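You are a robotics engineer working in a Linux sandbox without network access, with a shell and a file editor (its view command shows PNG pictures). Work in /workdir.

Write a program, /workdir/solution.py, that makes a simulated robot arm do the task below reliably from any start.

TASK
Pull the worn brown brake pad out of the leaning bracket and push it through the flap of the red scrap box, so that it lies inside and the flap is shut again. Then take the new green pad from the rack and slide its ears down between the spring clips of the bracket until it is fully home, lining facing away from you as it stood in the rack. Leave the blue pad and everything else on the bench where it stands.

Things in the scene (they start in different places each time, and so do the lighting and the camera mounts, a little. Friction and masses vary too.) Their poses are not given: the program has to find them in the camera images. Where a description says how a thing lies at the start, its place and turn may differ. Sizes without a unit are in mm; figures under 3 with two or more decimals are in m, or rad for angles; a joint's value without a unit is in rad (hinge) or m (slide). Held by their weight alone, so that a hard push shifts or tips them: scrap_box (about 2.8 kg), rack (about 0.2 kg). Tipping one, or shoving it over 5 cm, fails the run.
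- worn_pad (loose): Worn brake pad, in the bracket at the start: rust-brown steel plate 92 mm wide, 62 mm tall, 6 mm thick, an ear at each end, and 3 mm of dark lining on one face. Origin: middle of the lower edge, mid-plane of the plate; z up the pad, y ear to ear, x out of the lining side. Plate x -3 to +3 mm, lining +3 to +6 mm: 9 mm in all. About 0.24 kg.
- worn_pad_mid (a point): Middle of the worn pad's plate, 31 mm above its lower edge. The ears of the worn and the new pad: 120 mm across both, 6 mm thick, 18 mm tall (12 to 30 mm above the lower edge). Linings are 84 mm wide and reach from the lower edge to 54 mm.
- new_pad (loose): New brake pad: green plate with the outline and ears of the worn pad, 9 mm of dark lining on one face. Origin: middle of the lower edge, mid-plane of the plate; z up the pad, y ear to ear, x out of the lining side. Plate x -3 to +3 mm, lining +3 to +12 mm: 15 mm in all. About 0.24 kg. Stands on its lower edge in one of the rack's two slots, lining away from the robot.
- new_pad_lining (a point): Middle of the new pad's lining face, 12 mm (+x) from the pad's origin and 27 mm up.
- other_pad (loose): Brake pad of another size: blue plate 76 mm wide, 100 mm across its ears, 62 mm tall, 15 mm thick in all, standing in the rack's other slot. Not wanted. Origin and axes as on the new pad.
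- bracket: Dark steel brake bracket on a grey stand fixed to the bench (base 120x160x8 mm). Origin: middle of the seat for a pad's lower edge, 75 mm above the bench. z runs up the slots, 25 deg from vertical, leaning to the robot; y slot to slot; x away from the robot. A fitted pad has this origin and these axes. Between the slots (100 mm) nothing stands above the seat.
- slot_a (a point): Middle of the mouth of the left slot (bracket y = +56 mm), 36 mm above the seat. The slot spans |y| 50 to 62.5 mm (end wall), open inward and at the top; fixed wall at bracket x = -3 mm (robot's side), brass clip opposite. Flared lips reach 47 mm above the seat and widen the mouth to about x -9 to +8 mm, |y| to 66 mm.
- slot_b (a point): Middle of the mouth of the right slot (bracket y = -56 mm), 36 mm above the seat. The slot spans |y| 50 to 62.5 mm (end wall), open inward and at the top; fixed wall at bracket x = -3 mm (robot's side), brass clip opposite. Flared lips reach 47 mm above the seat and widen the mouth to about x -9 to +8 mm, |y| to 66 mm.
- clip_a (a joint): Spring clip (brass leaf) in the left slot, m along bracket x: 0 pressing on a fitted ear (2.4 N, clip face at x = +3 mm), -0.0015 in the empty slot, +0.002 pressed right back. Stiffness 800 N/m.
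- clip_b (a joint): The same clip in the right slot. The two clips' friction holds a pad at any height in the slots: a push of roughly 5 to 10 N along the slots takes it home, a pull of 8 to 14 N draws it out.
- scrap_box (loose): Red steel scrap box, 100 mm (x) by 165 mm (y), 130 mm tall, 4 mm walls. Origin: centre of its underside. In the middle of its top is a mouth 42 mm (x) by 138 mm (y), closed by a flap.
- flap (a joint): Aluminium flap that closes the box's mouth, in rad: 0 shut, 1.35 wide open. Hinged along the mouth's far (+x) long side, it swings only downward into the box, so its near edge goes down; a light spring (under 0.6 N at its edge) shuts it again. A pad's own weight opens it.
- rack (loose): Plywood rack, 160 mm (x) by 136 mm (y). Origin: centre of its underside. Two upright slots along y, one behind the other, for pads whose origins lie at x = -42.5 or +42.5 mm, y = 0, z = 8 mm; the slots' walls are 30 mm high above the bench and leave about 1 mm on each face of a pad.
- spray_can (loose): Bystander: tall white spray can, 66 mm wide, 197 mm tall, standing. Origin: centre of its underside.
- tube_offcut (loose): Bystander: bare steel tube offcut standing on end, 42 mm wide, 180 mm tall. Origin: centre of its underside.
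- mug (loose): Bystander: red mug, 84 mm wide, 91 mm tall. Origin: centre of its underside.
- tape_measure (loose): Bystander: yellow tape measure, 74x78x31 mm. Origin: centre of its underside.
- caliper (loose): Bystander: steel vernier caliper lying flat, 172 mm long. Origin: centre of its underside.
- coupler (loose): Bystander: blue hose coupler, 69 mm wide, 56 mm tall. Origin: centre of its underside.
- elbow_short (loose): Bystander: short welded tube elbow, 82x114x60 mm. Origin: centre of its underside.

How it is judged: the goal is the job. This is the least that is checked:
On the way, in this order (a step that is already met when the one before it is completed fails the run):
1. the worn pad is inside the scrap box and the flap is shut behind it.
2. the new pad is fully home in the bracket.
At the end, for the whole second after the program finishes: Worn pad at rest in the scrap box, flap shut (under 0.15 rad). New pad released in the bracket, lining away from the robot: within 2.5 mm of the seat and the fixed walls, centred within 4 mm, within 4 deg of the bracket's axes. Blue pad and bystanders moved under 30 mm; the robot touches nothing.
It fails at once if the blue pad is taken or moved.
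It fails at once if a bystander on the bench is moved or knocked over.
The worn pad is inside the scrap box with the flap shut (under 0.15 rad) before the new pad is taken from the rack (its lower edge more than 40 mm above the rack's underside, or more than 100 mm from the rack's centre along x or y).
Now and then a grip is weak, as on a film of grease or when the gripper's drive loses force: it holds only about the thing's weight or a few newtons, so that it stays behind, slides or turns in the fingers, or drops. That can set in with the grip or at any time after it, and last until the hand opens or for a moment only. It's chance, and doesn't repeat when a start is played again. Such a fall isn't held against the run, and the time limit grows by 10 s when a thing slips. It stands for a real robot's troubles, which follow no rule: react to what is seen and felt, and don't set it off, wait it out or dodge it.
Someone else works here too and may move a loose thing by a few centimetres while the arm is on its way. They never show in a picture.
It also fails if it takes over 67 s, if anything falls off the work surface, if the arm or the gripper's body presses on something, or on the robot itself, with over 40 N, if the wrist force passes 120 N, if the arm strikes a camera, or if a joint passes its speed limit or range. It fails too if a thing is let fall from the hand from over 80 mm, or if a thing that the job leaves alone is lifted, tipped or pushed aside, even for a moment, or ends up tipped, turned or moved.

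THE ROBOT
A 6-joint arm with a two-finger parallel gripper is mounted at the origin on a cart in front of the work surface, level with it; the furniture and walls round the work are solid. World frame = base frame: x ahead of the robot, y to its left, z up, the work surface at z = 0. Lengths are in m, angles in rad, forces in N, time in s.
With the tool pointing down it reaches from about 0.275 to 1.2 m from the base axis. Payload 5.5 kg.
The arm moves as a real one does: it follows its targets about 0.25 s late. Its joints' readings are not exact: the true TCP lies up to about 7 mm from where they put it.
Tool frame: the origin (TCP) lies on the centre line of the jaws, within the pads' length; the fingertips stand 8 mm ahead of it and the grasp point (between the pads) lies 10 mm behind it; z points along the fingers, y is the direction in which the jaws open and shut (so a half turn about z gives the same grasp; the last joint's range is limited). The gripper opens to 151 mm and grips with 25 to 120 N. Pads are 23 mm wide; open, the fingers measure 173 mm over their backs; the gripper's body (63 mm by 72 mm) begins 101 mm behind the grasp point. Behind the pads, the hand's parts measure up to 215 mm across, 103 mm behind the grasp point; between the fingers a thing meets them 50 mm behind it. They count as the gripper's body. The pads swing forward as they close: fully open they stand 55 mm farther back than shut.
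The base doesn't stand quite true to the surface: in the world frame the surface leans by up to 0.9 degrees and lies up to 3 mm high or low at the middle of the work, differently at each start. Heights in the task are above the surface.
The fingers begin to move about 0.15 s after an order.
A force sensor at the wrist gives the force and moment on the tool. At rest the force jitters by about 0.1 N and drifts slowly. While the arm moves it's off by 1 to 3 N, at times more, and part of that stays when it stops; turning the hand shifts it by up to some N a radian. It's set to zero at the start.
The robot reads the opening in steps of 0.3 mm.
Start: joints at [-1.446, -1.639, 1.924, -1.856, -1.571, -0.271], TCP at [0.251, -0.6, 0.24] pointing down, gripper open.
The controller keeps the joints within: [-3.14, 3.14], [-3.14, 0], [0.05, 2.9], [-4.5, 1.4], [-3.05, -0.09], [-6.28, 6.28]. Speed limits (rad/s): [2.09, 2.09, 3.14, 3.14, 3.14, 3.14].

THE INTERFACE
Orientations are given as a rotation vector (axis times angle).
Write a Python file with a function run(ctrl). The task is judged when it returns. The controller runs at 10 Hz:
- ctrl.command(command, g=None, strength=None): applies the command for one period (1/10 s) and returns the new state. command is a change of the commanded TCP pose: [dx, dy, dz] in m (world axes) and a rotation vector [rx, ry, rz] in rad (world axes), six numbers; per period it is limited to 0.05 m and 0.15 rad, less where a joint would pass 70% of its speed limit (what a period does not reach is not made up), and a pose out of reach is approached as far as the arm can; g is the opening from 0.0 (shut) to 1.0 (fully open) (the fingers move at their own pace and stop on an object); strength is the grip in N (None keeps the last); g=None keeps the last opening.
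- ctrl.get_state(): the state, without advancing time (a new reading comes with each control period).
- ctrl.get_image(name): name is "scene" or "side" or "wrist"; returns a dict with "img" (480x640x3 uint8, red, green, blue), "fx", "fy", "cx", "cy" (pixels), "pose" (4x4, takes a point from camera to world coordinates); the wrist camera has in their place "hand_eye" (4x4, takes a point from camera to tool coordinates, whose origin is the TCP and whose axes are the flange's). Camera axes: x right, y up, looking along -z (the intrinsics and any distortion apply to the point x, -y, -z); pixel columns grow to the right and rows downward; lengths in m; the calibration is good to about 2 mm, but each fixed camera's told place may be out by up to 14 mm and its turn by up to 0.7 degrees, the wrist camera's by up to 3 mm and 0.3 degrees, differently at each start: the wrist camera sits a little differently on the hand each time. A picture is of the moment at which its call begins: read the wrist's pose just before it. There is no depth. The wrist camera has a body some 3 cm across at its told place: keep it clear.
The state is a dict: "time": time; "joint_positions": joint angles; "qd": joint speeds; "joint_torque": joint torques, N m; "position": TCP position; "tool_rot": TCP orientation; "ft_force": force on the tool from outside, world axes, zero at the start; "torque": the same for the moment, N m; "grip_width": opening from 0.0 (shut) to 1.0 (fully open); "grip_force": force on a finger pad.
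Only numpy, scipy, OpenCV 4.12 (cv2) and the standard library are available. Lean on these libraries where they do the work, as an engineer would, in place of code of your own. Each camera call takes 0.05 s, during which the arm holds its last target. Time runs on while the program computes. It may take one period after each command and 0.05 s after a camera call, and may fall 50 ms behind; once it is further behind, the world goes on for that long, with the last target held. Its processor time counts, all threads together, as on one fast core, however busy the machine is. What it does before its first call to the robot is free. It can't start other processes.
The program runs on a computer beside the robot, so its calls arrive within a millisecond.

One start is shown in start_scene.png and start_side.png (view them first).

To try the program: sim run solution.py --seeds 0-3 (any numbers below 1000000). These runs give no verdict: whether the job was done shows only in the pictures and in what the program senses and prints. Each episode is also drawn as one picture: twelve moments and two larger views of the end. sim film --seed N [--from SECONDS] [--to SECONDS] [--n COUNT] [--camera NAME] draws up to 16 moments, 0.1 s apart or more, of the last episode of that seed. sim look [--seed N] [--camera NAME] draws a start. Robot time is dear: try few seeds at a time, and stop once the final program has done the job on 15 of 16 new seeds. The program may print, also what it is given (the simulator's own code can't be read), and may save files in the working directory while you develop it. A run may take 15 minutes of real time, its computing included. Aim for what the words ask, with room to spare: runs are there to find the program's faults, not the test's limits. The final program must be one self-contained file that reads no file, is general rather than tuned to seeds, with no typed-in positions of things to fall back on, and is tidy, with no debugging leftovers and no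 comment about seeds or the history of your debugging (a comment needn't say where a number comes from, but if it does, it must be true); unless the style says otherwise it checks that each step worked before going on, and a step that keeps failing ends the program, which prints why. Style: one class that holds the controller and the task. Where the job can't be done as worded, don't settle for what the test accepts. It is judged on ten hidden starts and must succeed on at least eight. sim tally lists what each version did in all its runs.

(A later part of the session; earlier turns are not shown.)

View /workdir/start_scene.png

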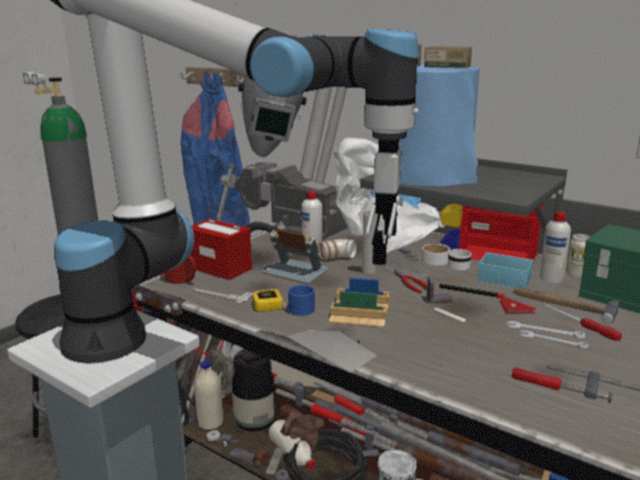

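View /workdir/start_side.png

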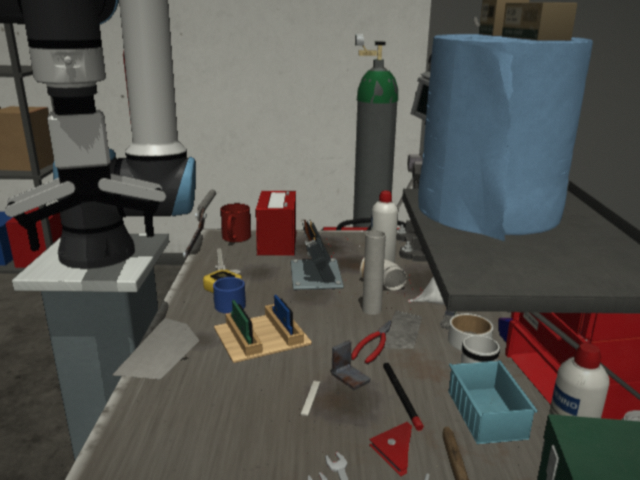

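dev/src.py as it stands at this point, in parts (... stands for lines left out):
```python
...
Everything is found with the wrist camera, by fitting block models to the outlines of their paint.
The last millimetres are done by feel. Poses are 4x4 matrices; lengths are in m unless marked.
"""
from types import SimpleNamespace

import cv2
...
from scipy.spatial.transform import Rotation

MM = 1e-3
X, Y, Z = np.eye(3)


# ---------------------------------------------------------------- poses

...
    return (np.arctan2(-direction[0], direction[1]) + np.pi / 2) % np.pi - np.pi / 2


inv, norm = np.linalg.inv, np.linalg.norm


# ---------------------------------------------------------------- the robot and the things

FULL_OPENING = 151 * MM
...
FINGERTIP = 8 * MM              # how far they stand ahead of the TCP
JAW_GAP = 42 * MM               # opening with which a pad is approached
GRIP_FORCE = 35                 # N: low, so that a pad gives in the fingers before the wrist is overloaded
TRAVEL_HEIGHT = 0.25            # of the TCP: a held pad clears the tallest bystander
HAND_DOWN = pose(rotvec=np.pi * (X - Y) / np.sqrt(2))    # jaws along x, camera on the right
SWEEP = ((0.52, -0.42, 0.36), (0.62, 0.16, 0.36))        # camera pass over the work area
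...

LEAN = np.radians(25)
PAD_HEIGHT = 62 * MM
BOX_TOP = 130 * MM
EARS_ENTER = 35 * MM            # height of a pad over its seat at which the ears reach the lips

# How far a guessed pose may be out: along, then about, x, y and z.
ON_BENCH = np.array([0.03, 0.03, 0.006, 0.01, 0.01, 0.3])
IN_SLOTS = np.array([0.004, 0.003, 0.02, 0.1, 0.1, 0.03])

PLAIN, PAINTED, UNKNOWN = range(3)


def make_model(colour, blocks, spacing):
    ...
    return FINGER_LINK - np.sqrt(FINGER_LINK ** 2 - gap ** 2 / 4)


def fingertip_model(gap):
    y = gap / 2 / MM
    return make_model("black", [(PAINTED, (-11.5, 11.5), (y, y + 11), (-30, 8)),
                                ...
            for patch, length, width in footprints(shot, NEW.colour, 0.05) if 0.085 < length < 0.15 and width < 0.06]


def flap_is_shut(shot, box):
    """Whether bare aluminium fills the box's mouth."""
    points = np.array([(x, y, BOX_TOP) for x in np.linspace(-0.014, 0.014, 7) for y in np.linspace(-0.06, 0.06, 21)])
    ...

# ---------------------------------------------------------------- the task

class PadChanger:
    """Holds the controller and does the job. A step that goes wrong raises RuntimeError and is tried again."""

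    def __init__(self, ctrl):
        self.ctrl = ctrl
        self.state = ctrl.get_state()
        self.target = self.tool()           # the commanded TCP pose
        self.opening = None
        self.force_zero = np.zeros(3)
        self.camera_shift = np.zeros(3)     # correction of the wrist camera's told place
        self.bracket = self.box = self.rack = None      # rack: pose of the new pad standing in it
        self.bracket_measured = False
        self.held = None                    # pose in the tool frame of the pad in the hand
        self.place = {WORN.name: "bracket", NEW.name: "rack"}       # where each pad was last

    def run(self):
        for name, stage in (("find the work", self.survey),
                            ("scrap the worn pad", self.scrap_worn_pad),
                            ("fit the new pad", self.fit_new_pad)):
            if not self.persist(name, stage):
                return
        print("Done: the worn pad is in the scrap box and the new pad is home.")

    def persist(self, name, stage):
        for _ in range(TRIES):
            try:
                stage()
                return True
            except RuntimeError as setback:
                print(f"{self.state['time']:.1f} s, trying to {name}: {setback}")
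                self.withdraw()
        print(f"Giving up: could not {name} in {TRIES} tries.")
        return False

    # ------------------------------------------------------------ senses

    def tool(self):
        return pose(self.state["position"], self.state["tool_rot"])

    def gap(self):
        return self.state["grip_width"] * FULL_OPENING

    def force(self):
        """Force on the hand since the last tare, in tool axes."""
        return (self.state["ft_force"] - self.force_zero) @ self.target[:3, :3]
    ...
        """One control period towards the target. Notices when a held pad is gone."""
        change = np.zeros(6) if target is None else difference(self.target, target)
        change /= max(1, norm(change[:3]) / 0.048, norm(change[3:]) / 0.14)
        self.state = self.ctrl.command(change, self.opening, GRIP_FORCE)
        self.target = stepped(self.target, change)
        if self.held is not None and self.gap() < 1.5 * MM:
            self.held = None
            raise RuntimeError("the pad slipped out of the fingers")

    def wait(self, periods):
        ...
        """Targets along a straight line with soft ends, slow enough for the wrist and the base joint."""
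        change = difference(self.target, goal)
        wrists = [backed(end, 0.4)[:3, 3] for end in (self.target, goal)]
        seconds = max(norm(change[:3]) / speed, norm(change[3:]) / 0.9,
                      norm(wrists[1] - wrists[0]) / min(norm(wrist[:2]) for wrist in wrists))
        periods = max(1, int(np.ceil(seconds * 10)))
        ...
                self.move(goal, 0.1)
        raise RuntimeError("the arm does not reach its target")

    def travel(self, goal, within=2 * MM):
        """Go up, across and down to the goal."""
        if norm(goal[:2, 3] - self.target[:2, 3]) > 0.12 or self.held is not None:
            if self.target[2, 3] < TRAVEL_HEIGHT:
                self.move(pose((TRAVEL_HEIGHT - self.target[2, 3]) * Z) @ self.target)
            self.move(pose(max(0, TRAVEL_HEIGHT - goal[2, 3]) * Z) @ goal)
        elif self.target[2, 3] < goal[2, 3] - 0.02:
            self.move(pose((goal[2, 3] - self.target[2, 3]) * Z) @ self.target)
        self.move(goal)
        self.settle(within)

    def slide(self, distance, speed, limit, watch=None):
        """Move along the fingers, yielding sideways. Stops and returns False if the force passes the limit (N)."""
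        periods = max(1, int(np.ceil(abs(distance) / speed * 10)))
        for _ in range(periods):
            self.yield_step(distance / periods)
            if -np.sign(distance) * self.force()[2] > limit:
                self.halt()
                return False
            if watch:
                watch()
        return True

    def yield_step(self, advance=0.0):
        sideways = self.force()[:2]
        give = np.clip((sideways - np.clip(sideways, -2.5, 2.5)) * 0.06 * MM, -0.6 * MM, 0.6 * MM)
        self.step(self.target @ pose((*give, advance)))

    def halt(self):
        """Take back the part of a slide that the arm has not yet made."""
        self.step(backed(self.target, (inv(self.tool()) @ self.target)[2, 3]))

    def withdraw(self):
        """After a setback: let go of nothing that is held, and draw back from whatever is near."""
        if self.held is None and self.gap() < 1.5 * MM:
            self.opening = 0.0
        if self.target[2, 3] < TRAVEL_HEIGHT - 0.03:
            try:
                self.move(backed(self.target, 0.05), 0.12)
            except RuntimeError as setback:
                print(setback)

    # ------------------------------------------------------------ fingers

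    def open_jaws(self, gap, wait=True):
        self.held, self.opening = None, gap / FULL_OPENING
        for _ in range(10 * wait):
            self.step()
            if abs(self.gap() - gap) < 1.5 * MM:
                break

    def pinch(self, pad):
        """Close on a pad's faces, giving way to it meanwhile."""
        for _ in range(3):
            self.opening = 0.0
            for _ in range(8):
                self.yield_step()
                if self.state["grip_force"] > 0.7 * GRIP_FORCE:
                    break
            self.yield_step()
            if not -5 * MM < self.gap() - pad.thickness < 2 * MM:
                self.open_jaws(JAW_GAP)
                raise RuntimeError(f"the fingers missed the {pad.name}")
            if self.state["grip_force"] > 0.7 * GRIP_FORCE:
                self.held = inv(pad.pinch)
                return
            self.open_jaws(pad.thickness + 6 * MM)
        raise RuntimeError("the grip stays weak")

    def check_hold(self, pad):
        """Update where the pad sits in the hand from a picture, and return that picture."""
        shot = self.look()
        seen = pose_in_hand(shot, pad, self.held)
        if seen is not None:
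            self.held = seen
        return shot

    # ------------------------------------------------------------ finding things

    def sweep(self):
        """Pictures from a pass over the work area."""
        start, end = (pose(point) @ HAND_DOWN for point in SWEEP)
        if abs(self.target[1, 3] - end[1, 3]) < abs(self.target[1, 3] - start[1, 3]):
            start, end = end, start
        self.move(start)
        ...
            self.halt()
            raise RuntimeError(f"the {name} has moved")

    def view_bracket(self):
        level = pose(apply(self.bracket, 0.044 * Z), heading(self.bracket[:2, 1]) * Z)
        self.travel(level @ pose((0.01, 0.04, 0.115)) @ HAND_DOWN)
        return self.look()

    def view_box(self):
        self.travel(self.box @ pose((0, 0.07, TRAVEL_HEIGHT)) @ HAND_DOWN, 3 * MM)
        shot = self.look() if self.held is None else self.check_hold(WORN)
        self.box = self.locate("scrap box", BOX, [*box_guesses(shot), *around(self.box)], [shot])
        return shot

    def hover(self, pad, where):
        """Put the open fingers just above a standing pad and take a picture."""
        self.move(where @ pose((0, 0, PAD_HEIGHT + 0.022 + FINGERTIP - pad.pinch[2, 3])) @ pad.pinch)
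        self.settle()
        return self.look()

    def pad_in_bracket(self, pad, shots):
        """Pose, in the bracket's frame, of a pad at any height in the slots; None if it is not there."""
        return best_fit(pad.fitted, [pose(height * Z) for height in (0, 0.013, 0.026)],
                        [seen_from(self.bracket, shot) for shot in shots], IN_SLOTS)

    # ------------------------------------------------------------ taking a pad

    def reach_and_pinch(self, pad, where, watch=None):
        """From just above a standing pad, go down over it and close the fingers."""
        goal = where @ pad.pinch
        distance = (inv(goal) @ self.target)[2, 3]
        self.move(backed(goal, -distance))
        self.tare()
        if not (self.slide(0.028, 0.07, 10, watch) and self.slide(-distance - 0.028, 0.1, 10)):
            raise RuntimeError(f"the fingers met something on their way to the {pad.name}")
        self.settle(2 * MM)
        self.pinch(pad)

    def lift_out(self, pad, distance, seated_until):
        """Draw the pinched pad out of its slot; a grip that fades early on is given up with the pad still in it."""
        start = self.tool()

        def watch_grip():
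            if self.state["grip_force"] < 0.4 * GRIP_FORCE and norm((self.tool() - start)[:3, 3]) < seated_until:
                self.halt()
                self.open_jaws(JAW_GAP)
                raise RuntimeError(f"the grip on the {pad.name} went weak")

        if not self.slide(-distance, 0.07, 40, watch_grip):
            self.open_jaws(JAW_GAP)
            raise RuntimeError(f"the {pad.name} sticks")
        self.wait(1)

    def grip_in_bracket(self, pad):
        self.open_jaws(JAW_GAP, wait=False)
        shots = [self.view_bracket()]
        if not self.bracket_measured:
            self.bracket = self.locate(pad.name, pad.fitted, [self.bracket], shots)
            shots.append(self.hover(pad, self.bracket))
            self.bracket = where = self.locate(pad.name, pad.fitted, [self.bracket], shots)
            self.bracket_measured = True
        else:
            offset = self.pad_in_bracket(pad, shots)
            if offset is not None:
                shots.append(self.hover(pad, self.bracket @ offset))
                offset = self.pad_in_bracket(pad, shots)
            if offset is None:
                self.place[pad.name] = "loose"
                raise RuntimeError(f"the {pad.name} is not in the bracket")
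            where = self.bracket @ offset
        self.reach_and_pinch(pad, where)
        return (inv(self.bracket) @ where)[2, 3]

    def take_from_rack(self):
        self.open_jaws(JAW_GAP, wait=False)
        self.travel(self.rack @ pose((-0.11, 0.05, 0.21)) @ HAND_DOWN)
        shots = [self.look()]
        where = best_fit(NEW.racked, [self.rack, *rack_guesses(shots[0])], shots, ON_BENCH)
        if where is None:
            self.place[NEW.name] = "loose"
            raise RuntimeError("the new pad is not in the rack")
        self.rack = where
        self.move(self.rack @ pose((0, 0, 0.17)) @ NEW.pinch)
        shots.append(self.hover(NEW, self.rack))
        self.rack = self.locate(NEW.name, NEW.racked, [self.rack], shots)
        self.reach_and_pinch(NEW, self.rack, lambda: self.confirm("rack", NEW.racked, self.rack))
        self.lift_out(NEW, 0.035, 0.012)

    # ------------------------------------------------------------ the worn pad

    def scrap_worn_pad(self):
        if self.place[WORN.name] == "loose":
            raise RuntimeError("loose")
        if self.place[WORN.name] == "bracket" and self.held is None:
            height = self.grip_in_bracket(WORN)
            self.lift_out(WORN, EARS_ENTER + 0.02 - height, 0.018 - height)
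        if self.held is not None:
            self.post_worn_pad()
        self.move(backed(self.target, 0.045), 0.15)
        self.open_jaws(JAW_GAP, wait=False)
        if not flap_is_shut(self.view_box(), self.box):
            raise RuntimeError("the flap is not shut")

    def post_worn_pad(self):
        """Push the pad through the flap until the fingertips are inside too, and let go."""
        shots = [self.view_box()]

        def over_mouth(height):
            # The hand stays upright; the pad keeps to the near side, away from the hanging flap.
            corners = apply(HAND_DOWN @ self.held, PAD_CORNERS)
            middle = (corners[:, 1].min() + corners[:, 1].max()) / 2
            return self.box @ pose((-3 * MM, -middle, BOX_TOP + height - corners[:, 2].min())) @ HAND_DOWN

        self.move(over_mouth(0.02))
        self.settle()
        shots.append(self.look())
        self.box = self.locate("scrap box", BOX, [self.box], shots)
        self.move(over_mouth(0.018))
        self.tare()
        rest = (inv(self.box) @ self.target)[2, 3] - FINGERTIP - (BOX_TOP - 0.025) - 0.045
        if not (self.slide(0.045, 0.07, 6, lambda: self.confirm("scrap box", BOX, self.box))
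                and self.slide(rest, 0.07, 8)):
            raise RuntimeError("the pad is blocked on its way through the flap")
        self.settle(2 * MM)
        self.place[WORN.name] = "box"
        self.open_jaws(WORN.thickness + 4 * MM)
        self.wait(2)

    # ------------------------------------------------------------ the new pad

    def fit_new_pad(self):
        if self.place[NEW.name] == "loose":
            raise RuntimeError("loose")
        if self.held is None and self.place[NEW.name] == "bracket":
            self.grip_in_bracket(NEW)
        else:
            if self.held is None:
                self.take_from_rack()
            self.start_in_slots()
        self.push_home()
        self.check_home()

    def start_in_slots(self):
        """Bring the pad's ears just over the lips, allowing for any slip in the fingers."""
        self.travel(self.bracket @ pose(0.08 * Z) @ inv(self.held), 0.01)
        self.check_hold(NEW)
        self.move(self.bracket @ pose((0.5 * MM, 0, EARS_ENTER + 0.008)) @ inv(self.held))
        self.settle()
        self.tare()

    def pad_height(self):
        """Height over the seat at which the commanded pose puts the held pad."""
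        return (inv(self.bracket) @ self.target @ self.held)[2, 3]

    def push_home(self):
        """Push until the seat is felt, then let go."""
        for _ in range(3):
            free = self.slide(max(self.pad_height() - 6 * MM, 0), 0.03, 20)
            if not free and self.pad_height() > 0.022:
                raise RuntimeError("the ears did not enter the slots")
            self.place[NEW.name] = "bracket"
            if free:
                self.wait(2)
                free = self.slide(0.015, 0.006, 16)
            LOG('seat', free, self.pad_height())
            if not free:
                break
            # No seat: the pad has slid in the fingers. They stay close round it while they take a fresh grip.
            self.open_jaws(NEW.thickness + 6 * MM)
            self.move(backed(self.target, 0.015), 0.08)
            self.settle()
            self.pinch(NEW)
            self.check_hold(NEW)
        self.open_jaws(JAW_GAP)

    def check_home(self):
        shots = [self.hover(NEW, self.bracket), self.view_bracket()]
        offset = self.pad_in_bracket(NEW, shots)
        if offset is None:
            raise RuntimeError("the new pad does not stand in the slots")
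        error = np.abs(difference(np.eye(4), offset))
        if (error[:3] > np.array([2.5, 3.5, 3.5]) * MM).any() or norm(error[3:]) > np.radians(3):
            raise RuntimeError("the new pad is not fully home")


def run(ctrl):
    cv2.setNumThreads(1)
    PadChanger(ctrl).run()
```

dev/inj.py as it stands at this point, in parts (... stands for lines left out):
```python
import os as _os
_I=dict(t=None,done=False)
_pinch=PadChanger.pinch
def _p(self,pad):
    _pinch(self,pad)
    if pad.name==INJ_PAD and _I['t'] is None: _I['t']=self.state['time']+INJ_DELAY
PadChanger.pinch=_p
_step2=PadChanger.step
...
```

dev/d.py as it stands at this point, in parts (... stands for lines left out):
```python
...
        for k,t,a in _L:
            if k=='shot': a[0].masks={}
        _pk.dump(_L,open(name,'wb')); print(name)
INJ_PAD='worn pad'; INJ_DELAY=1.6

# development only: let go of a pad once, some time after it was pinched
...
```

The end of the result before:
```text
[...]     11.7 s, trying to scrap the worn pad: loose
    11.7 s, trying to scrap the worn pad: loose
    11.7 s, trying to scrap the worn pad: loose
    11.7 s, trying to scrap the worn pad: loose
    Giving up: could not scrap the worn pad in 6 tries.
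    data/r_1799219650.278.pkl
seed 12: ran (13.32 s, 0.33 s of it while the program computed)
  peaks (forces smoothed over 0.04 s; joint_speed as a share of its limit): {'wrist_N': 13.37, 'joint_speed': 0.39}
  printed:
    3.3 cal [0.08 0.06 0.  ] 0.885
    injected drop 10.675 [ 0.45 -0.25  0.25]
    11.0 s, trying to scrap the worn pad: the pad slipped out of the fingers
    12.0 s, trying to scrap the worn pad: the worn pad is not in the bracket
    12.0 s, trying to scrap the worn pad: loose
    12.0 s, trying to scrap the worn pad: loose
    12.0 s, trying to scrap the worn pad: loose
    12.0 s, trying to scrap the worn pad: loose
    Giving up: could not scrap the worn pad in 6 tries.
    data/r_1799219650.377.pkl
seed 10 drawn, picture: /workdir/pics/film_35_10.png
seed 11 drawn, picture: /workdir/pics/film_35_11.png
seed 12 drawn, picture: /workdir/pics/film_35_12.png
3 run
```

View /workdir/pics/film_35_11.png

```bash
cd /workdir; python3 -c "
import cv2,numpy as np
a=[cv2.imread(f'pics/film_35_{i}.png') for i in (10,12)]; print(a[0].shape); h=a[0].shape[0]
cv2.imwrite('/tmp/m.png',np.vstack([x[int(h*.58):] for x in a]))"
```

View /tmp/m.png

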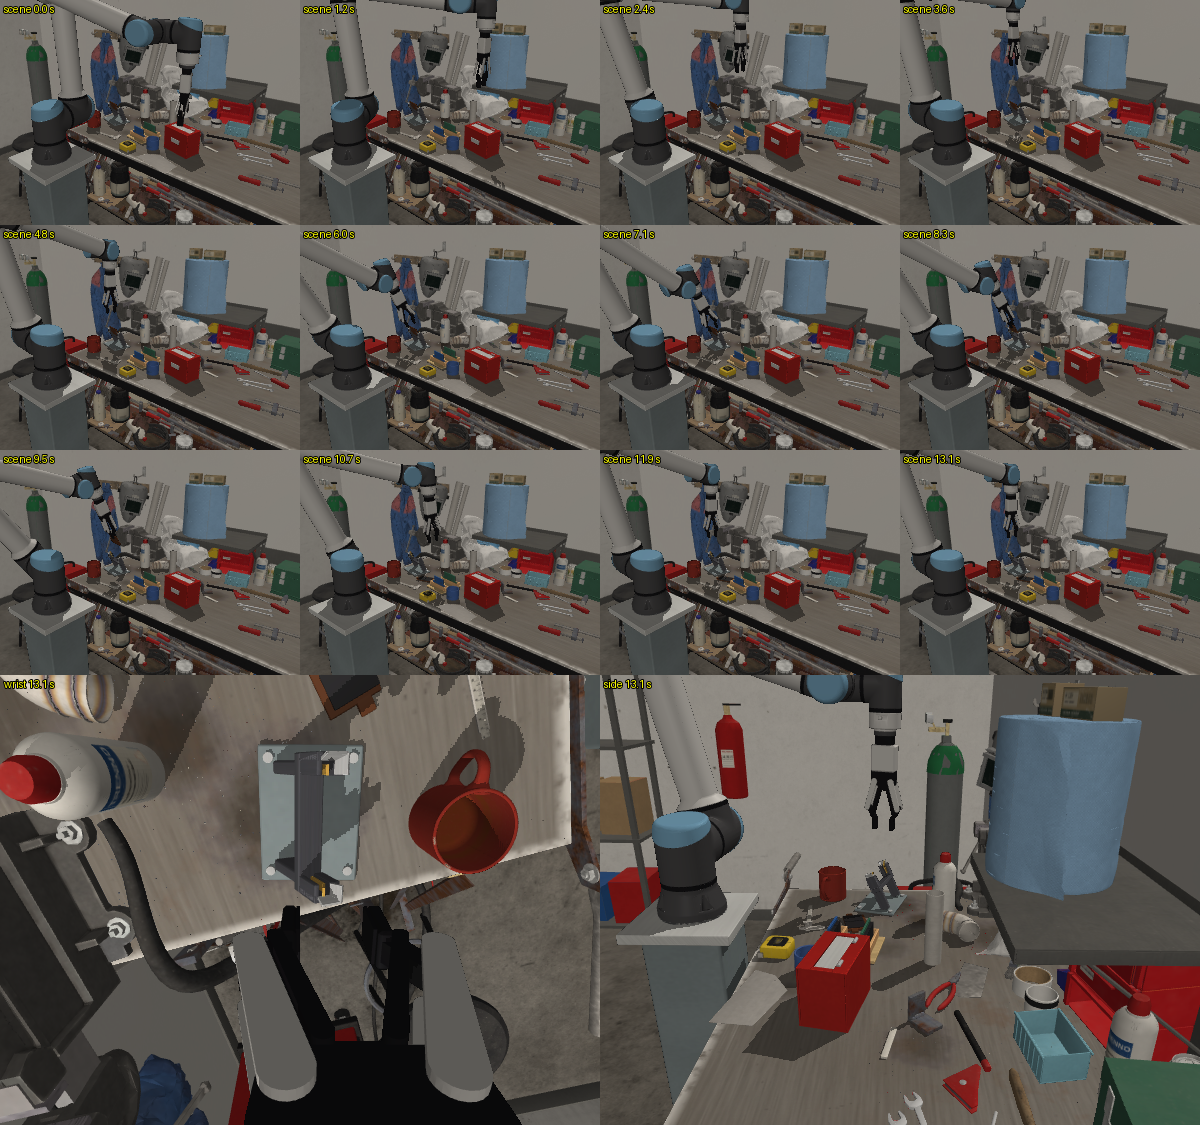

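```text
(1125, 1200, 3)
```

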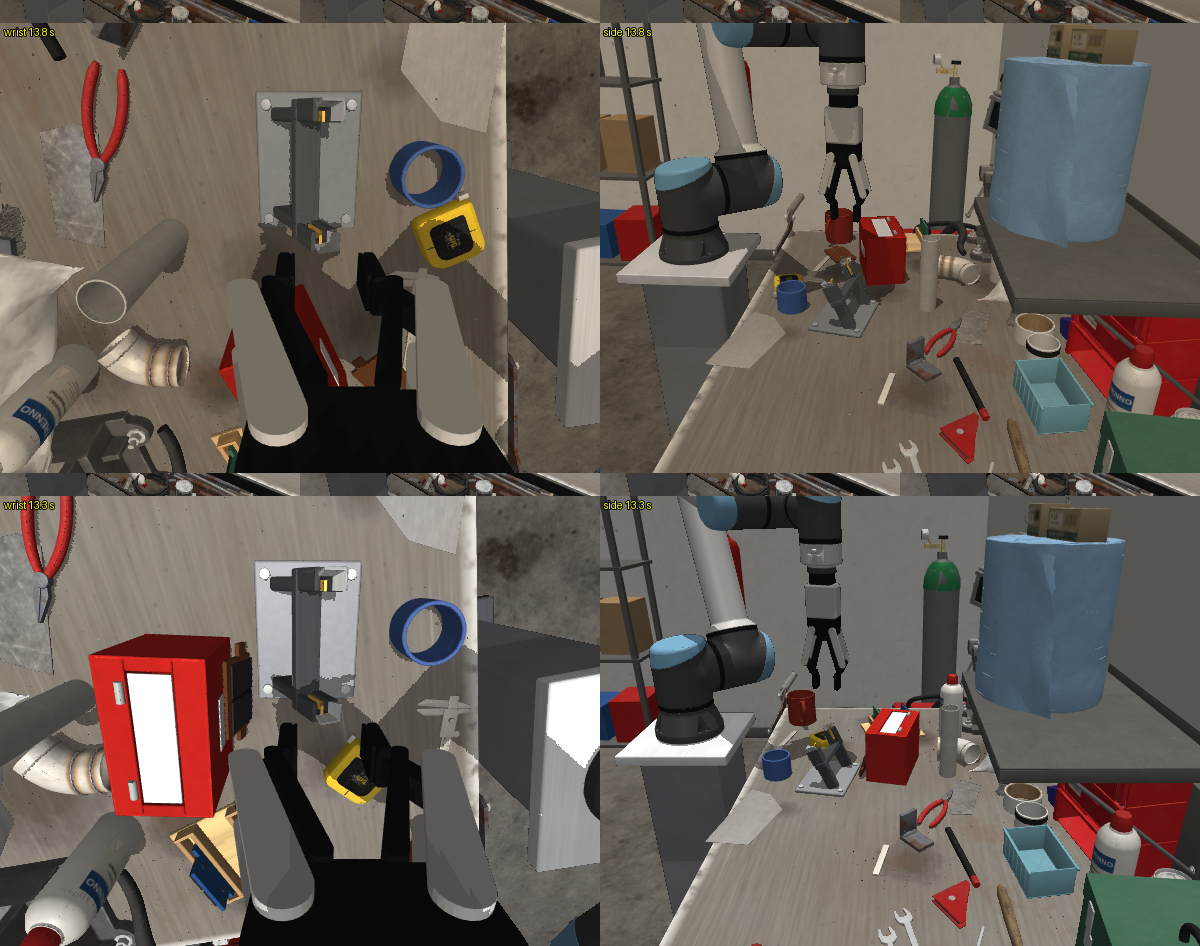

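```bash
cd /workdir; python3 - <<'E'
s=open('dev/src.py').read()
def rep(a,b):
    global s
    assert s.count(a)==1,a
    s=s.replace(a,b)
rep("from types import SimpleNamespace","from collections import Counter\nfrom types import SimpleNamespace")
rep('''inv, norm = np.linalg.inv, np.linalg.norm


''','''def hand_yaw(tool):
    """Turn of the jaws' axis from where it is in HAND_DOWN, over a range that the last joint can follow."""
    return (np.arctan2(-tool[1, 1], -tool[0, 1]) + 2.2) % (2 * np.pi) - 2.2


''')
rep("X, Y, Z = np.eye(3)\n","X, Y, Z = np.eye(3)\ninv, norm = np.linalg.inv, np.linalg.norm\n")
rep("TRAVEL_HEIGHT = 0.25","EDGE_GAP = 102 * MM             # opening with which a fallen pad's side edges are approached\nEDGE_FORCE = 60                 # N: the fingers hold only the corners of a fallen pad\nTRAVEL_HEIGHT = 0.25")
rep("TRIES = 6\n","TRIES = 3                       # how often the same setback may happen in one stage\n")
rep("BOX_TOP = 130 * MM\n","PLATE_WIDTH = 92 * MM\nBOX_TOP = 130 * MM\nLIPS_TOP = 47 * MM              # over the seat\n")
rep("IN_SLOTS = np.array([0.004, 0.003, 0.02, 0.1, 0.1, 0.03])\n","""IN_SLOTS = np.array([0.004, 0.003, 0.02, 0.1, 0.1, 0.03])
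FALLEN = np.array([0.03, 0.03, 0.02, 0.2, 0.2, 0.3])
BY_EDGES = np.array([0.004, 0.0005, 0.004, 0.01, 0.1, 0.01])
""")
rep('''def fingertip_model(gap):''','''def edge_grip(tilt):
    """Tool pose that grips a lying pad by its side edges, leaning by `tilt` over its top edge.

    It is given in the pad's frame, turned so that x points up. The fingertips' lowest corners reach
    just past the middle of the plate, close to its top, which leaves the ears free to enter the slots.
    """
    along = -np.cos(tilt) * X - np.sin(tilt) * Z
    tool = pose((-2 * MM, 0, 53 * MM))
    tool[:3, :3] = np.c_[np.cross(Y, along), Y, along]
    if tool[0, 0] < 0:
        tool[:3, :2] *= -1      # camera on the upper side
    return tool @ pose((11.5 * MM, 0, finger_swing(PLATE_WIDTH) - FINGERTIP))


def fingertip_model(gap):''')
rep('''def flap_is_shut''','''def fallen_guesses(shot, pad):
    """Either way round, and lying, leaning or standing, at the height that gives the patch a pad's length."""
    eye = shot.camera[:3, 3]
    for patch, length, width in footprints(shot, pad.colour, 0.005):
        if 0.1 < length < 0.18 and width < 0.8 * length:
            patch[:3, 3] = eye + (patch[:3, 3] - eye) * min(1, 0.123 / length)
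            for pitch in np.radians((-90, 90, -45, 45, 0)):
                for turn in (0, np.pi):
                    yield patch @ pose(rotvec=turn * Z) @ pose(rotvec=pitch * Y) @ pose(-PAD_HEIGHT / 2 * Z)


def flap_is_shut''')
a=s.index('class PadChanger'); b=s.index('    # ------------------------------------------------------------ senses')
s=s[:a]+'''class PadChanger:
    """Holds the controller and does the job. A step that goes wrong raises RuntimeError and is tried again."""

    def __init__(self, ctrl):
        self.ctrl = ctrl
        self.state = ctrl.get_state()
        self.target = self.tool()           # the commanded TCP pose
        self.opening, self.strength = None, GRIP_FORCE
        self.force_zero = np.zeros(3)
        self.camera_shift = np.zeros(3)     # correction of the wrist camera's told place
        self.bracket = self.box = None
        self.rack = None                    # pose of the new pad standing in it
        self.bracket_measured = False       # from close by, with the worn pad still home
        self.pad = None                     # the pad being worked on
        self.place = None                   # where it was last: "bracket", "rack", "box" or "fallen"
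        self.facing = np.eye(4)             # how it is turned in the bracket
        self.held = None                    # its pose in the tool frame while it is in the hand
        self.lost_over_box = False

    def run(self):
        try:
            self.persist("find the work", self.survey)
            self.pad, self.place = WORN, "bracket"
            self.persist("scrap the worn pad", self.scrap_worn_pad)
            self.pad, self.place = NEW, "rack"
            self.persist("fit the new pad", self.fit_new_pad)
            print("Done: the worn pad is in the scrap box and the new pad is home.")
        except RuntimeError as failure:
            print(f"Giving up: {failure}.")

    def persist(self, name, stage):
        setbacks = Counter()
        while True:
            try:
                return stage()
            except RuntimeError as setback:
                print(f"{self.state['time']:.1f} s, trying to {name}: {setback}.")
                self.withdraw()
                setbacks[str(setback)] += 1
                if setbacks[str(setback)] == TRIES:
                    raise RuntimeError(f"could not {name}: {setback}, {TRIES} times") from None

'''+s[b:]
rep('''self.ctrl.command(change, self.opening, GRIP_FORCE)''','''self.ctrl.command(change, self.opening, self.strength)''')
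rep('''            self.held = None
            raise RuntimeError("the pad slipped out of the fingers")
''','''            self.note_loss()
            raise RuntimeError(f"the {self.pad.name} slipped out of the fingers")

    def note_loss(self):
        """Decide where to look first for a pad that has just left the hand."""
        here = self.state["position"]
        self.held = None
        self.lost_over_box = norm(here[:2] - self.box[:2, 3]) < 0.1
        if norm(here - self.bracket[:3, 3]) < 0.13:
            self.place = "bracket"
        elif self.pad is NEW and norm(here - self.rack[:3, 3]) < 0.13:
            self.place = "rack"
        else:
            self.place = "fallen"
''')
rep("norm(change[3:]) / 0.9,","norm(change[3:]) / 1.1,")
a=s.index('    def travel('); b=s.index('    # ------------------------------------------------------------ finding things')
s=s[:a]+'''    def travel(self, goal, within=2 * MM):
        """Go up, across and down to the goal. An empty hand takes a short way without rising all the way."""
        turn = hand_yaw(goal) - hand_yaw(self.target)
        far = norm(goal[:2, 3] - self.target[:2, 3]) > 0.12 or abs(turn) > 0.8 or self.held is not None
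        height = TRAVEL_HEIGHT if far else min(TRAVEL_HEIGHT, goal[2, 3] - 0.02)
        if self.target[2, 3] < height - 5 * MM:
            self.move(pose((height - self.target[2, 3]) * Z) @ self.target)
        above = pose(max(0, height - goal[2, 3]) * Z) @ goal
        if abs(turn) > 2.6:
            self.move(stepped(self.target, np.r_[(above - self.target)[:3, 3], turn * Z] / 2))
        self.move(above)
        if height > goal[2, 3]:
            self.move(goal)
        self.settle(within)

    def slide(self, distance, speed, limit, watch=None, axis=Z):
        """Move along an axis of the tool, yielding sideways. Stops and returns False at a force limit (N)."""
        periods = max(1, int(np.ceil(abs(distance) / speed * 10)))
        for _ in range(periods):
            self.yield_step(distance / periods, axis)
            if -np.sign(distance) * self.force() @ axis > limit:
                self.halt(axis)
                return False
            if watch:
                watch()
        return True

    def yield_step(self, advance=0.0, axis=Z):
        sideways = self.force() - (self.force() @ axis) * axis
        give = min(max(norm(sideways) - 2.5, 0) * 0.06 * MM, 0.6 * MM)
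        self.step(self.target @ pose(advance * axis + give * sideways / (norm(sideways) + 1e-9)))

    def halt(self, axis=Z):
        """Take back the part of a slide that the arm has not yet made."""
        self.step(self.target @ pose(((inv(self.target) @ self.tool())[:3, 3] @ axis) * axis))

    def withdraw(self):
        """After a setback, draw back from whatever is near."""
        if self.target[2, 3] < TRAVEL_HEIGHT - 0.03:
            try:
                self.move(backed(self.target, 0.05), 0.12)
            except RuntimeError as setback:
                print(f"While drawing back: {setback}.")

    # ------------------------------------------------------------ fingers

    def open_jaws(self, gap, wait=True):
        self.held, self.opening = None, gap / FULL_OPENING
        for _ in range(10 if wait else 0):
            self.step()
            if abs(self.gap() - gap) < 1.5 * MM:
                break

    def close_jaws(self, width, strength):
        """Close on something of a known width, giving way to it meanwhile. A weak grip is taken afresh."""
        for _ in range(TRIES):
            self.opening, self.strength = 0.0, strength
            for _ in range(8):
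                self.yield_step()
                if self.state["grip_force"] > 0.7 * strength:
                    break
            self.yield_step()
            if not -8 * MM < self.gap() - width < 2 * MM or self.gap() < 1.5 * MM:
                self.open_jaws(width + 0.015)
                raise RuntimeError(f"the fingers missed the {self.pad.name}")
            if self.state["grip_force"] > 0.7 * strength:
                return
            self.open_jaws(width + 6 * MM)
        raise RuntimeError("the grip stays weak")

    def pinch(self):
        self.close_jaws(self.pad.thickness, GRIP_FORCE)
        self.held = inv(self.pad.pinch)

    def check_hold(self):
        """Update where the pinched pad sits in the hand from a picture, and return that picture."""
        shot = self.look()
        seen = pose_in_hand(shot, self.pad, self.held)
        if seen is not None:
            self.held = seen
        return shot

'''+s[b:]
a=s.index('    def view_bracket(')
s=s[:a]+'''    def view_bracket(self):
        level = pose(apply(self.bracket, 0.044 * Z) + (0.01, 0, 0.115), heading(self.bracket[:2, 1]) * Z)
        self.travel(level @ self.facing @ pose(0.04 * Y) @ HAND_DOWN)
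        return self.look()

    def view_box(self):
        self.travel(self.box @ pose((0, 0.07, TRAVEL_HEIGHT)) @ HAND_DOWN, 3 * MM)
        shot = self.look() if self.held is None else self.check_hold()
        self.box = self.locate("scrap box", BOX, [*box_guesses(shot), *around(self.box)], [shot])
        return shot

    def hover(self, where):
        """Put the open fingers just above a standing pad and take a picture."""
        self.move(where @ pose((PAD_HEIGHT + 0.022 + FINGERTIP - self.pad.pinch[2, 3]) * Z) @ self.pad.pinch)
        self.settle()
        return self.look()

    def pad_in_bracket(self, shots):
        """Pose, in the bracket's frame, of the pad at any height in the slots or lolling in their lips."""
        guesses = [pose(height * Z, -loll * Y) @ self.facing
                   for height, loll in ((0, 0), (0.013, 0), (0.026, 0), (0.026, 0.3))]
        offset = best_fit(self.pad.fitted, guesses, [seen_from(self.bracket, shot) for shot in shots], IN_SLOTS)
        if offset is None:
            self.place = "fallen"
            raise RuntimeError(f"the {self.pad.name} is not in the bracket")
        return offset

    # ------------------------------------------------------------ taking a standing pad

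    def reach_and_pinch(self, where, watch=None):
        """From just above the pad, go down over it and close the fingers."""
        goal = where @ self.pad.pinch
        distance = -(inv(goal) @ self.target)[2, 3]
        self.move(backed(goal, distance), 0.1)
        self.tare()
        if not (self.slide(0.028, 0.07, 10, watch) and self.slide(distance - 0.028, 0.1, 10)):
            raise RuntimeError(f"the fingers met something on their way to the {self.pad.name}")
        self.settle(2 * MM)
        self.pinch()

    def lift_out(self, distance, still_in):
        """Draw the pinched pad out. If the grip fades within the first `still_in`, leave the pad where it is."""
        start = self.state["position"]

        def watch_grip():
            if self.state["grip_force"] < 0.4 * GRIP_FORCE and norm(self.state["position"] - start) < still_in:
                self.halt()
                self.open_jaws(JAW_GAP)
                raise RuntimeError(f"the grip on the {self.pad.name} went weak")

        if not self.slide(-distance, 0.07, 40, watch_grip):
            self.open_jaws(JAW_GAP)
            raise RuntimeError(f"the {self.pad.name} sticks")
        self.wait(1)

    def grip_in_bracket(self):
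        """Pinch the pad that stands in the bracket, and return its pose in the bracket's frame."""
        self.open_jaws(JAW_GAP, wait=False)
        shots = [self.view_bracket()]
        if self.bracket_measured:
            shots.append(self.hover(self.bracket @ self.pad_in_bracket(shots)))
            offset = self.pad_in_bracket(shots)
        else:
            self.bracket = self.locate(WORN.name, WORN.fitted, [self.bracket], shots)
            shots.append(self.hover(self.bracket))
            self.bracket = self.locate(WORN.name, WORN.fitted, [self.bracket], shots)
            self.bracket_measured, offset = True, np.eye(4)
        self.reach_and_pinch(self.bracket @ offset)
        return offset

    def draw_from_bracket(self, offset):
        self.lift_out(EARS_ENTER + 0.02 - offset[2, 3], 0.018 - offset[2, 3])

    def take_from_rack(self):
        self.open_jaws(JAW_GAP, wait=False)
        self.travel(self.rack @ pose((-0.11, 0.05, 0.21)) @ HAND_DOWN)
        shots = [self.look()]
        where = best_fit(NEW.racked, [self.rack, *rack_guesses(shots[0])], shots, ON_BENCH)
        if where is None:
            self.place = "fallen"
            raise RuntimeError("the new pad is not in the rack")
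        self.rack = where
        self.move(self.rack @ pose(0.17 * Z) @ NEW.pinch)
        shots.append(self.hover(self.rack))
        self.rack = self.locate(NEW.name, NEW.racked, [self.rack], shots)
        self.reach_and_pinch(self.rack, lambda: self.confirm("rack", NEW.racked, self.rack))
        self.lift_out(0.035, 0.012)

    # ------------------------------------------------------------ picking up a fallen pad

    def recover_fallen(self):
        """Find the pad. One that stands is pinched; one that lies is stood in the bracket to be pinched there."""
        self.open_jaws(JAW_GAP, wait=False)
        where, score = max((fit(self.pad.bare, guess, [shot], FALLEN, (14, 8, 5, 3))
                            for shot in self.sweep() for guess in fallen_guesses(shot, self.pad)),
                           key=lambda result: result[1], default=(None, 0))
        LOG('fallen', where, score)
        if score < 0.5:
            if self.pad is WORN and self.lost_over_box:
                self.place = "box"
                return
            raise RuntimeError(f"the fallen {self.pad.name} is not to be seen")
        shots = [self.view_fallen(where)]
        where = self.locate_fallen([where, *fallen_guesses(shots[0], self.pad)], shots)
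        if where[2, 2] > 0.95:
            self.travel(backed(where @ self.pad.pinch, 0.1))
            shots.append(self.hover(where))
            self.reach_and_pinch(self.locate_fallen([where], shots))
            self.lift_out(0.035, 0.012)
        else:
            self.stand_in_bracket(self.grip_edges(where, shots))

    def view_fallen(self, where):
        """A picture from above, with the hand already turned as it will be for picking the pad up."""
        yaw = hand_yaw(where @ self.upper_face(where) @ edge_grip(0.5))
        middle = apply(where, PAD_HEIGHT / 2 * Z)
        self.travel(pose((*middle[:2], TRAVEL_HEIGHT), yaw * Z) @ HAND_DOWN @ pose(-0.04 * X), 3 * MM)
        return self.look()

    def locate_fallen(self, guesses, shots):
        where = best_fit(self.pad.bare, guesses, shots, FALLEN, least=0.6)
        if where is None:
            raise RuntimeError(f"cannot tell how the fallen {self.pad.name} lies")
        return where

    @staticmethod
    def upper_face(where):
        """The turn about a pad's z axis after which x points out of its upper face."""
        return pose(rotvec=(0 if where[2, 0] > 0 else np.pi) * Z)

    def hand_is_clear(self, tool):
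        """Whether the hand, opened for an edge grip, keeps off the bench, the box, the bracket and the blue pad."""
        sections = [(12, 62, -25), (14, 92, -55), (16, 85, -85), (20, 70, -110), (36, 45, -130), (36, 45, -180)]
        points = apply(tool, np.array([(a, b, z) for x, y, z in sections
                                       for a in (-x, x) for b in np.linspace(-y, y, 9)]) * MM)
        blocks = [(self.box, (0, 0, 65), (54, 86, 69)), (self.bracket, (0, 0, -15), (22, 72, 65)),
                  (self.rack, (-81, 0, 31), (16, 56, 37)), (self.rack, (89, 0, 31), (16, 56, 37))]
        return points[:, 2].min() > 0 and not any(
            (np.abs(apply(inv(frame), points) / MM - middle) < half).all(1).any() for frame, middle, half in blocks)

    def grip_edges(self, where, shots):
        """Lift a lying pad by its side edges. Returns the turn that brings its upper face to the front."""
        face = self.upper_face(where)
        grips = [face @ edge_grip(tilt) for tilt in np.radians((40, 32, 24))]
        grip = next((g for g in grips if self.hand_is_clear(where @ g)), None)
        if grip is None or where[2, 2] < -0.4:
            raise RuntimeError(f"there is no room to pick up the fallen {self.pad.name}")
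        self.open_jaws(EDGE_GAP, wait=False)
        self.travel(backed(where @ grip, 0.06))
        where = self.locate_fallen([where], shots + [self.look()])
        # Open, the fingertips stand farther back: feel for the ground with them, then leave room for their swing.
        swing = finger_swing(EDGE_GAP) - finger_swing(PLATE_WIDTH - 3 * MM)
        self.move(backed(where @ grip, 0.05), 0.1)
        self.settle(2 * MM)
        self.tare()
        if not self.slide(0.05 + swing - 7 * MM, 0.04, 8):
            raise RuntimeError(f"the fingers met something on their way to the {self.pad.name}")
        self.wait(2)
        touched = not self.slide(0.013, 0.006, 5)
        LOG('touch', touched, inv(where @ grip) @ self.tool(), swing)
        self.move(backed(self.target, swing + (1 if touched else 4) * MM), 0.05)
        self.settle()
        self.close_jaws(PLATE_WIDTH, EDGE_FORCE)
        self.held = inv(self.tool()) @ where
        self.move(pose(0.05 * Z) @ self.target, 0.12)
        shot = self.look()
        seen = best_fit(self.pad.bare, [self.held], [seen_from(shot.tool, shot)], BY_EDGES, least=0.5)
        LOG('edge', inv(self.held) @ seen)
        self.held = self.held if seen is None else seen
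        return face

    def stand_in_bracket(self, face):
        """Slide the pad in until the fingers are just over the lips, where the clips hold it, and let go."""
        self.facing = face
        self.travel(self.bracket @ pose((0.5 * MM, 0, EARS_ENTER + 0.015)) @ face @ inv(self.held))
        self.tare()
        tips = [(x, 0, FINGERTIP - finger_swing(PLATE_WIDTH)) for x in (-11.5 * MM, 11.5 * MM)]
        room = apply(inv(self.bracket) @ self.target, tips)[:, 2].min() - LIPS_TOP - 2 * MM
        self.slide(room, 0.025, 12, axis=-self.held[:3, 2])
        self.wait(3)
        LOG('stood', self.pad_height())
        self.place = "bracket"
        self.open_jaws(EDGE_GAP)
        self.move(backed(self.target, 0.05), 0.15)

    def fetch(self):
        """Get the pad into the hand, unless it is there or in the box. Returns its pose in the bracket, if it is in it."""
        if self.held is not None and self.strength == EDGE_FORCE:
            self.stand_in_bracket(self.facing)
        if self.held is None and self.place == "fallen":
            self.recover_fallen()
        if self.held is None and self.place == "rack":
            self.take_from_rack()
        if self.held is None and self.place == "bracket":
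            return self.grip_in_bracket()
        return None

    # ------------------------------------------------------------ the worn pad

    def scrap_worn_pad(self):
        offset = self.fetch()
        if offset is not None:
            self.draw_from_bracket(offset)
        self.facing = np.eye(4)
        if self.held is not None:
            self.post_worn_pad()
        self.open_jaws(JAW_GAP, wait=False)
        if not flap_is_shut(self.view_box(), self.box):
            self.place, self.lost_over_box = "fallen", True
            raise RuntimeError("the flap is not shut and bare")

    def over_mouth(self, height):
        """Upright tool pose that holds the pad over the near side of the mouth, clear of the hanging flap."""
        corners = apply(HAND_DOWN @ self.held, PAD_CORNERS)
        middle = (corners[:, 1].min() + corners[:, 1].max()) / 2
        return self.box @ pose((-3 * MM, -middle, BOX_TOP + height - corners[:, 2].min())) @ HAND_DOWN

    def post_worn_pad(self):
        """Push the pad through the flap until the fingertips are inside too, so that it has little way to fall."""
        shots = [self.view_box()]
        self.move(self.over_mouth(0.02))
        self.settle()
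        shots.append(self.look())
        self.box = self.locate("scrap box", BOX, [self.box], shots)
        self.move(self.over_mouth(0.018))
        self.tare()
        depth = (inv(self.box) @ self.target)[2, 3] - FINGERTIP - (BOX_TOP - 0.025)
        if not (self.slide(0.045, 0.07, 6, lambda: self.confirm("scrap box", BOX, self.box))
                and self.slide(depth - 0.045, 0.07, 8)):
            raise RuntimeError("the pad is blocked on its way through the flap")
        self.settle(2 * MM)
        self.place = "box"
        self.open_jaws(WORN.thickness + 4 * MM)
        self.wait(2)
        self.move(backed(self.target, 0.06), 0.2)

    # ------------------------------------------------------------ the new pad

    def fit_new_pad(self):
        offset = self.fetch()
        if offset is not None and norm(difference(np.eye(4), offset)[3:]) < np.radians(8):
            self.move(self.bracket @ pose(offset[2, 3] * Z) @ inv(self.held), 0.02)
        else:
            if offset is not None:
                self.draw_from_bracket(offset)
            self.bring_to_slots()
        self.push_home()
        self.check_home()

    def bring_to_slots(self):
        """Bring the pad's ears just over the lips, allowing for any slip in the fingers."""
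        self.facing = np.eye(4)
        self.travel(self.bracket @ pose(0.08 * Z) @ inv(self.held), 0.01)
        self.check_hold()
        self.move(self.bracket @ pose((0.5 * MM, 0, EARS_ENTER + 0.008)) @ inv(self.held))
        self.settle()
        self.tare()

    def pad_height(self):
        """Height over the seat at which the commanded pose puts the held pad."""
        return (inv(self.bracket) @ self.target @ self.held)[2, 3]

    def push_home(self):
        """Push until the seat is felt, creeping over the last stretch because it is very stiff, and let go."""
        for _ in range(TRIES):
            down = -self.held[:3, 2]
            free = self.slide(max(self.pad_height() - 6 * MM, 0), 0.03, 20, axis=down)
            if not free and self.pad_height() > 0.022:
                raise RuntimeError("the ears did not enter the slots")
            self.place = "bracket"
            if free:
                self.wait(2)
                free = self.slide(0.015, 0.006, 16, axis=down)
            LOG('seat', free, self.pad_height())
            if not free:
                self.open_jaws(JAW_GAP)
                return
            # No seat: the pad has slid in the fingers. They stay close round it while they take a fresh grip.
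            self.open_jaws(NEW.thickness + 6 * MM)
            self.move(backed(self.target, 0.015), 0.08)
            self.settle()
            self.pinch()
            self.check_hold()
        self.open_jaws(JAW_GAP)
        raise RuntimeError("the seat was not felt")

    def check_home(self):
        self.move(backed(self.target, 0.04), 0.2)
        error = np.abs(difference(np.eye(4), self.pad_in_bracket([self.hover(self.bracket), self.view_bracket()])))
        if (error[:3] > np.array([2.5, 3.5, 2.5]) * MM).any() or norm(error[3:]) > np.radians(3):
            raise RuntimeError("the new pad is not fully home")


def run(ctrl):
    cv2.setNumThreads(1)
    PadChanger(ctrl).run()
'''
open('dev/src.py','w').write(s)
s=open('dev/inj.py').read()
s=s.replace("def _p(self,pad):\n    _pinch(self,pad)\n    if pad.name","def _p(self):\n    _pinch(self)\n    if self.pad.name")
open('dev/inj.py','w').write(s)
E
python3 -c "
exec(open('dev/src.py').read()); np.set_printoptions(precision=4,suppress=True)
g=edge_grip(np.radians(40)); print(g); sw=finger_swing(.092); print(apply(g,[(x,0,.008-sw) for x in(-.0115,.0115)]), apply(g,[.097,0,-.215]))
print([hand_yaw(pose(rotvec=a*Z)@HAND_DOWN) for a in (0,1,-1,3.1,3.5)])"
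(cat dev/src.py dev/wrap.py; echo "INJ_PAD='worn pad'; INJ_DELAY=1.6"; cat dev/inj.py) > dev/d.py; sim run dev/d.py --seeds 10-12 | grep -v -e survey
```

```text
[[ 0.6428  0.     -0.766   0.0004]
 [ 0.     -1.      0.      0.    ]
 [-0.766   0.     -0.6428  0.04  ]
 [ 0.      0.      0.      1.    ]]
[[-0.002   0.      0.053 ]
 [ 0.0128  0.      0.0354]] [0.2274 0.     0.1039]
[np.float64(0.0), np.float64(1.0), np.float64(-1.0), np.float64(3.1000000000000005), np.float64(3.499999999999999)]
seed 10: stopped at 19.03 s: the arm or the gripper's body pressed on something with over 40 N (19.03 s, 0.69 s of it while the program computed)
  peaks (forces smoothed over 0.04 s; joint_speed as a share of its limit): {'wrist_N': 79.34, 'joint_speed': 0.48}
  printed:
    3.3 cal [2.66 1.82 0.  ] 0.888
    5.6 fit brown [ 478.58 -345.81   77.78] ypr [-12.11 -24.96   0.02] 1.0
    7.0 fit brown [ 478.57 -346.04   79.58] ypr [-11.92 -24.74  -0.06] 0.968
    injected drop 10.6167 [ 0.49 -0.19  0.25]
    10.9 s, trying to scrap the worn pad: the worn pad slipped out of the fingers.
    13.9 fallen [459.65  -1.64   1.12] ypr [  79.82   87.39 -112.69] 1.0
    16.8 fit brown [462.93  -4.91  13.65] ypr [123.8   85.74 -68.74] 0.969
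    data/r_1799219832.735.pkl
seed 11: stopped at 15.90 s: the force at the wrist passed 120 N (15.9 s, 0.74 s of it while the program computed)
  peaks (forces smoothed over 0.04 s; joint_speed as a share of its limit): {'wrist_N': 149.46, 'joint_speed': 0.39}
  printed:
    3.3 cal [ 3.45 -1.52  0.  ] 0.961
    4.7 fit brown [550.3   75.24  72.03] ypr [-16.42 -24.98   0.08] 1.0
    6.0 fit brown [550.4   74.79  75.59] ypr [-16.05 -24.75  -0.09] 1.0
    injected drop 9.7 [ 0.51 -0.    0.25]
    10.0 s, trying to scrap the worn pad: the worn pad slipped out of the fingers.
    13.1 fallen [651.24  15.78  -3.15] ypr [25.13 70.05 -2.35] 1.0
    15.2 fit brown [652.97  16.11  -7.84] ypr [33.5  68.57  6.46] 0.991
    data/r_1799219832.896.pkl
seed 12: ran (30.22 s, 1.77 s of it while the program computed)
  peaks (forces smoothed over 0.04 s; joint_speed as a share of its limit): {'wrist_N': 13.4, 'joint_speed': 0.55}
  printed:
    3.3 cal [0.08 0.06 0.  ] 0.885
    5.5 fit brown [ 443.53 -282.18   78.99] ypr [-11.23 -25.01  -0.02] 1.0
    7.0 fit brown [ 443.62 -282.05   78.18] ypr [-10.92 -25.23  -0.18] 0.969
    injected drop 10.6417 [ 0.45 -0.25  0.25]
    10.9 s, trying to scrap the worn pad: the worn pad slipped out of the fingers.
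    13.9 fallen [ 552.28 -239.04   15.9 ] ypr [123.21  82.25 -42.27] 0.778
    16.3 fit brown [ 534.58 -237.46   -2.92] ypr [165.13  37.72  -1.99] 0.665
    16.3 s, trying to scrap the worn pad: there is no room to pick up the fallen worn pad.
    20.1 fallen [ 544.91 -233.41   -9.83] ypr [169.38  56.35   1.22] 1.0
    22.5 fit brown [ 551.98 -242.27   22.61] ypr [-155.68   88.48   37.66] 0.689
    22.5 s, trying to scrap the worn pad: there is no room to pick up the fallen worn pad.
    26.3 fallen [ 545.23 -233.33   -8.99] ypr [168.38  56.93   0.2 ] 1.0
    28.7 fit brown [ 536.35 -238.73   -1.66] ypr [166.99  40.66   0.37] 0.68
    28.7 s, trying to scrap the worn pad: there is no room to pick up the fallen worn pad.
    Giving up: could not scrap the worn pad: there is no room to pick up the fallen worn pad, 3 times.
    data/r_1799219832.698.pkl
seed 10 drawn, picture: /workdir/pics/film_38_10.png
seed 11 drawn, picture: /workdir/pics/film_38_11.png
seed 12 drawn, picture: /workdir/pics/film_38_12.png
3 run
```

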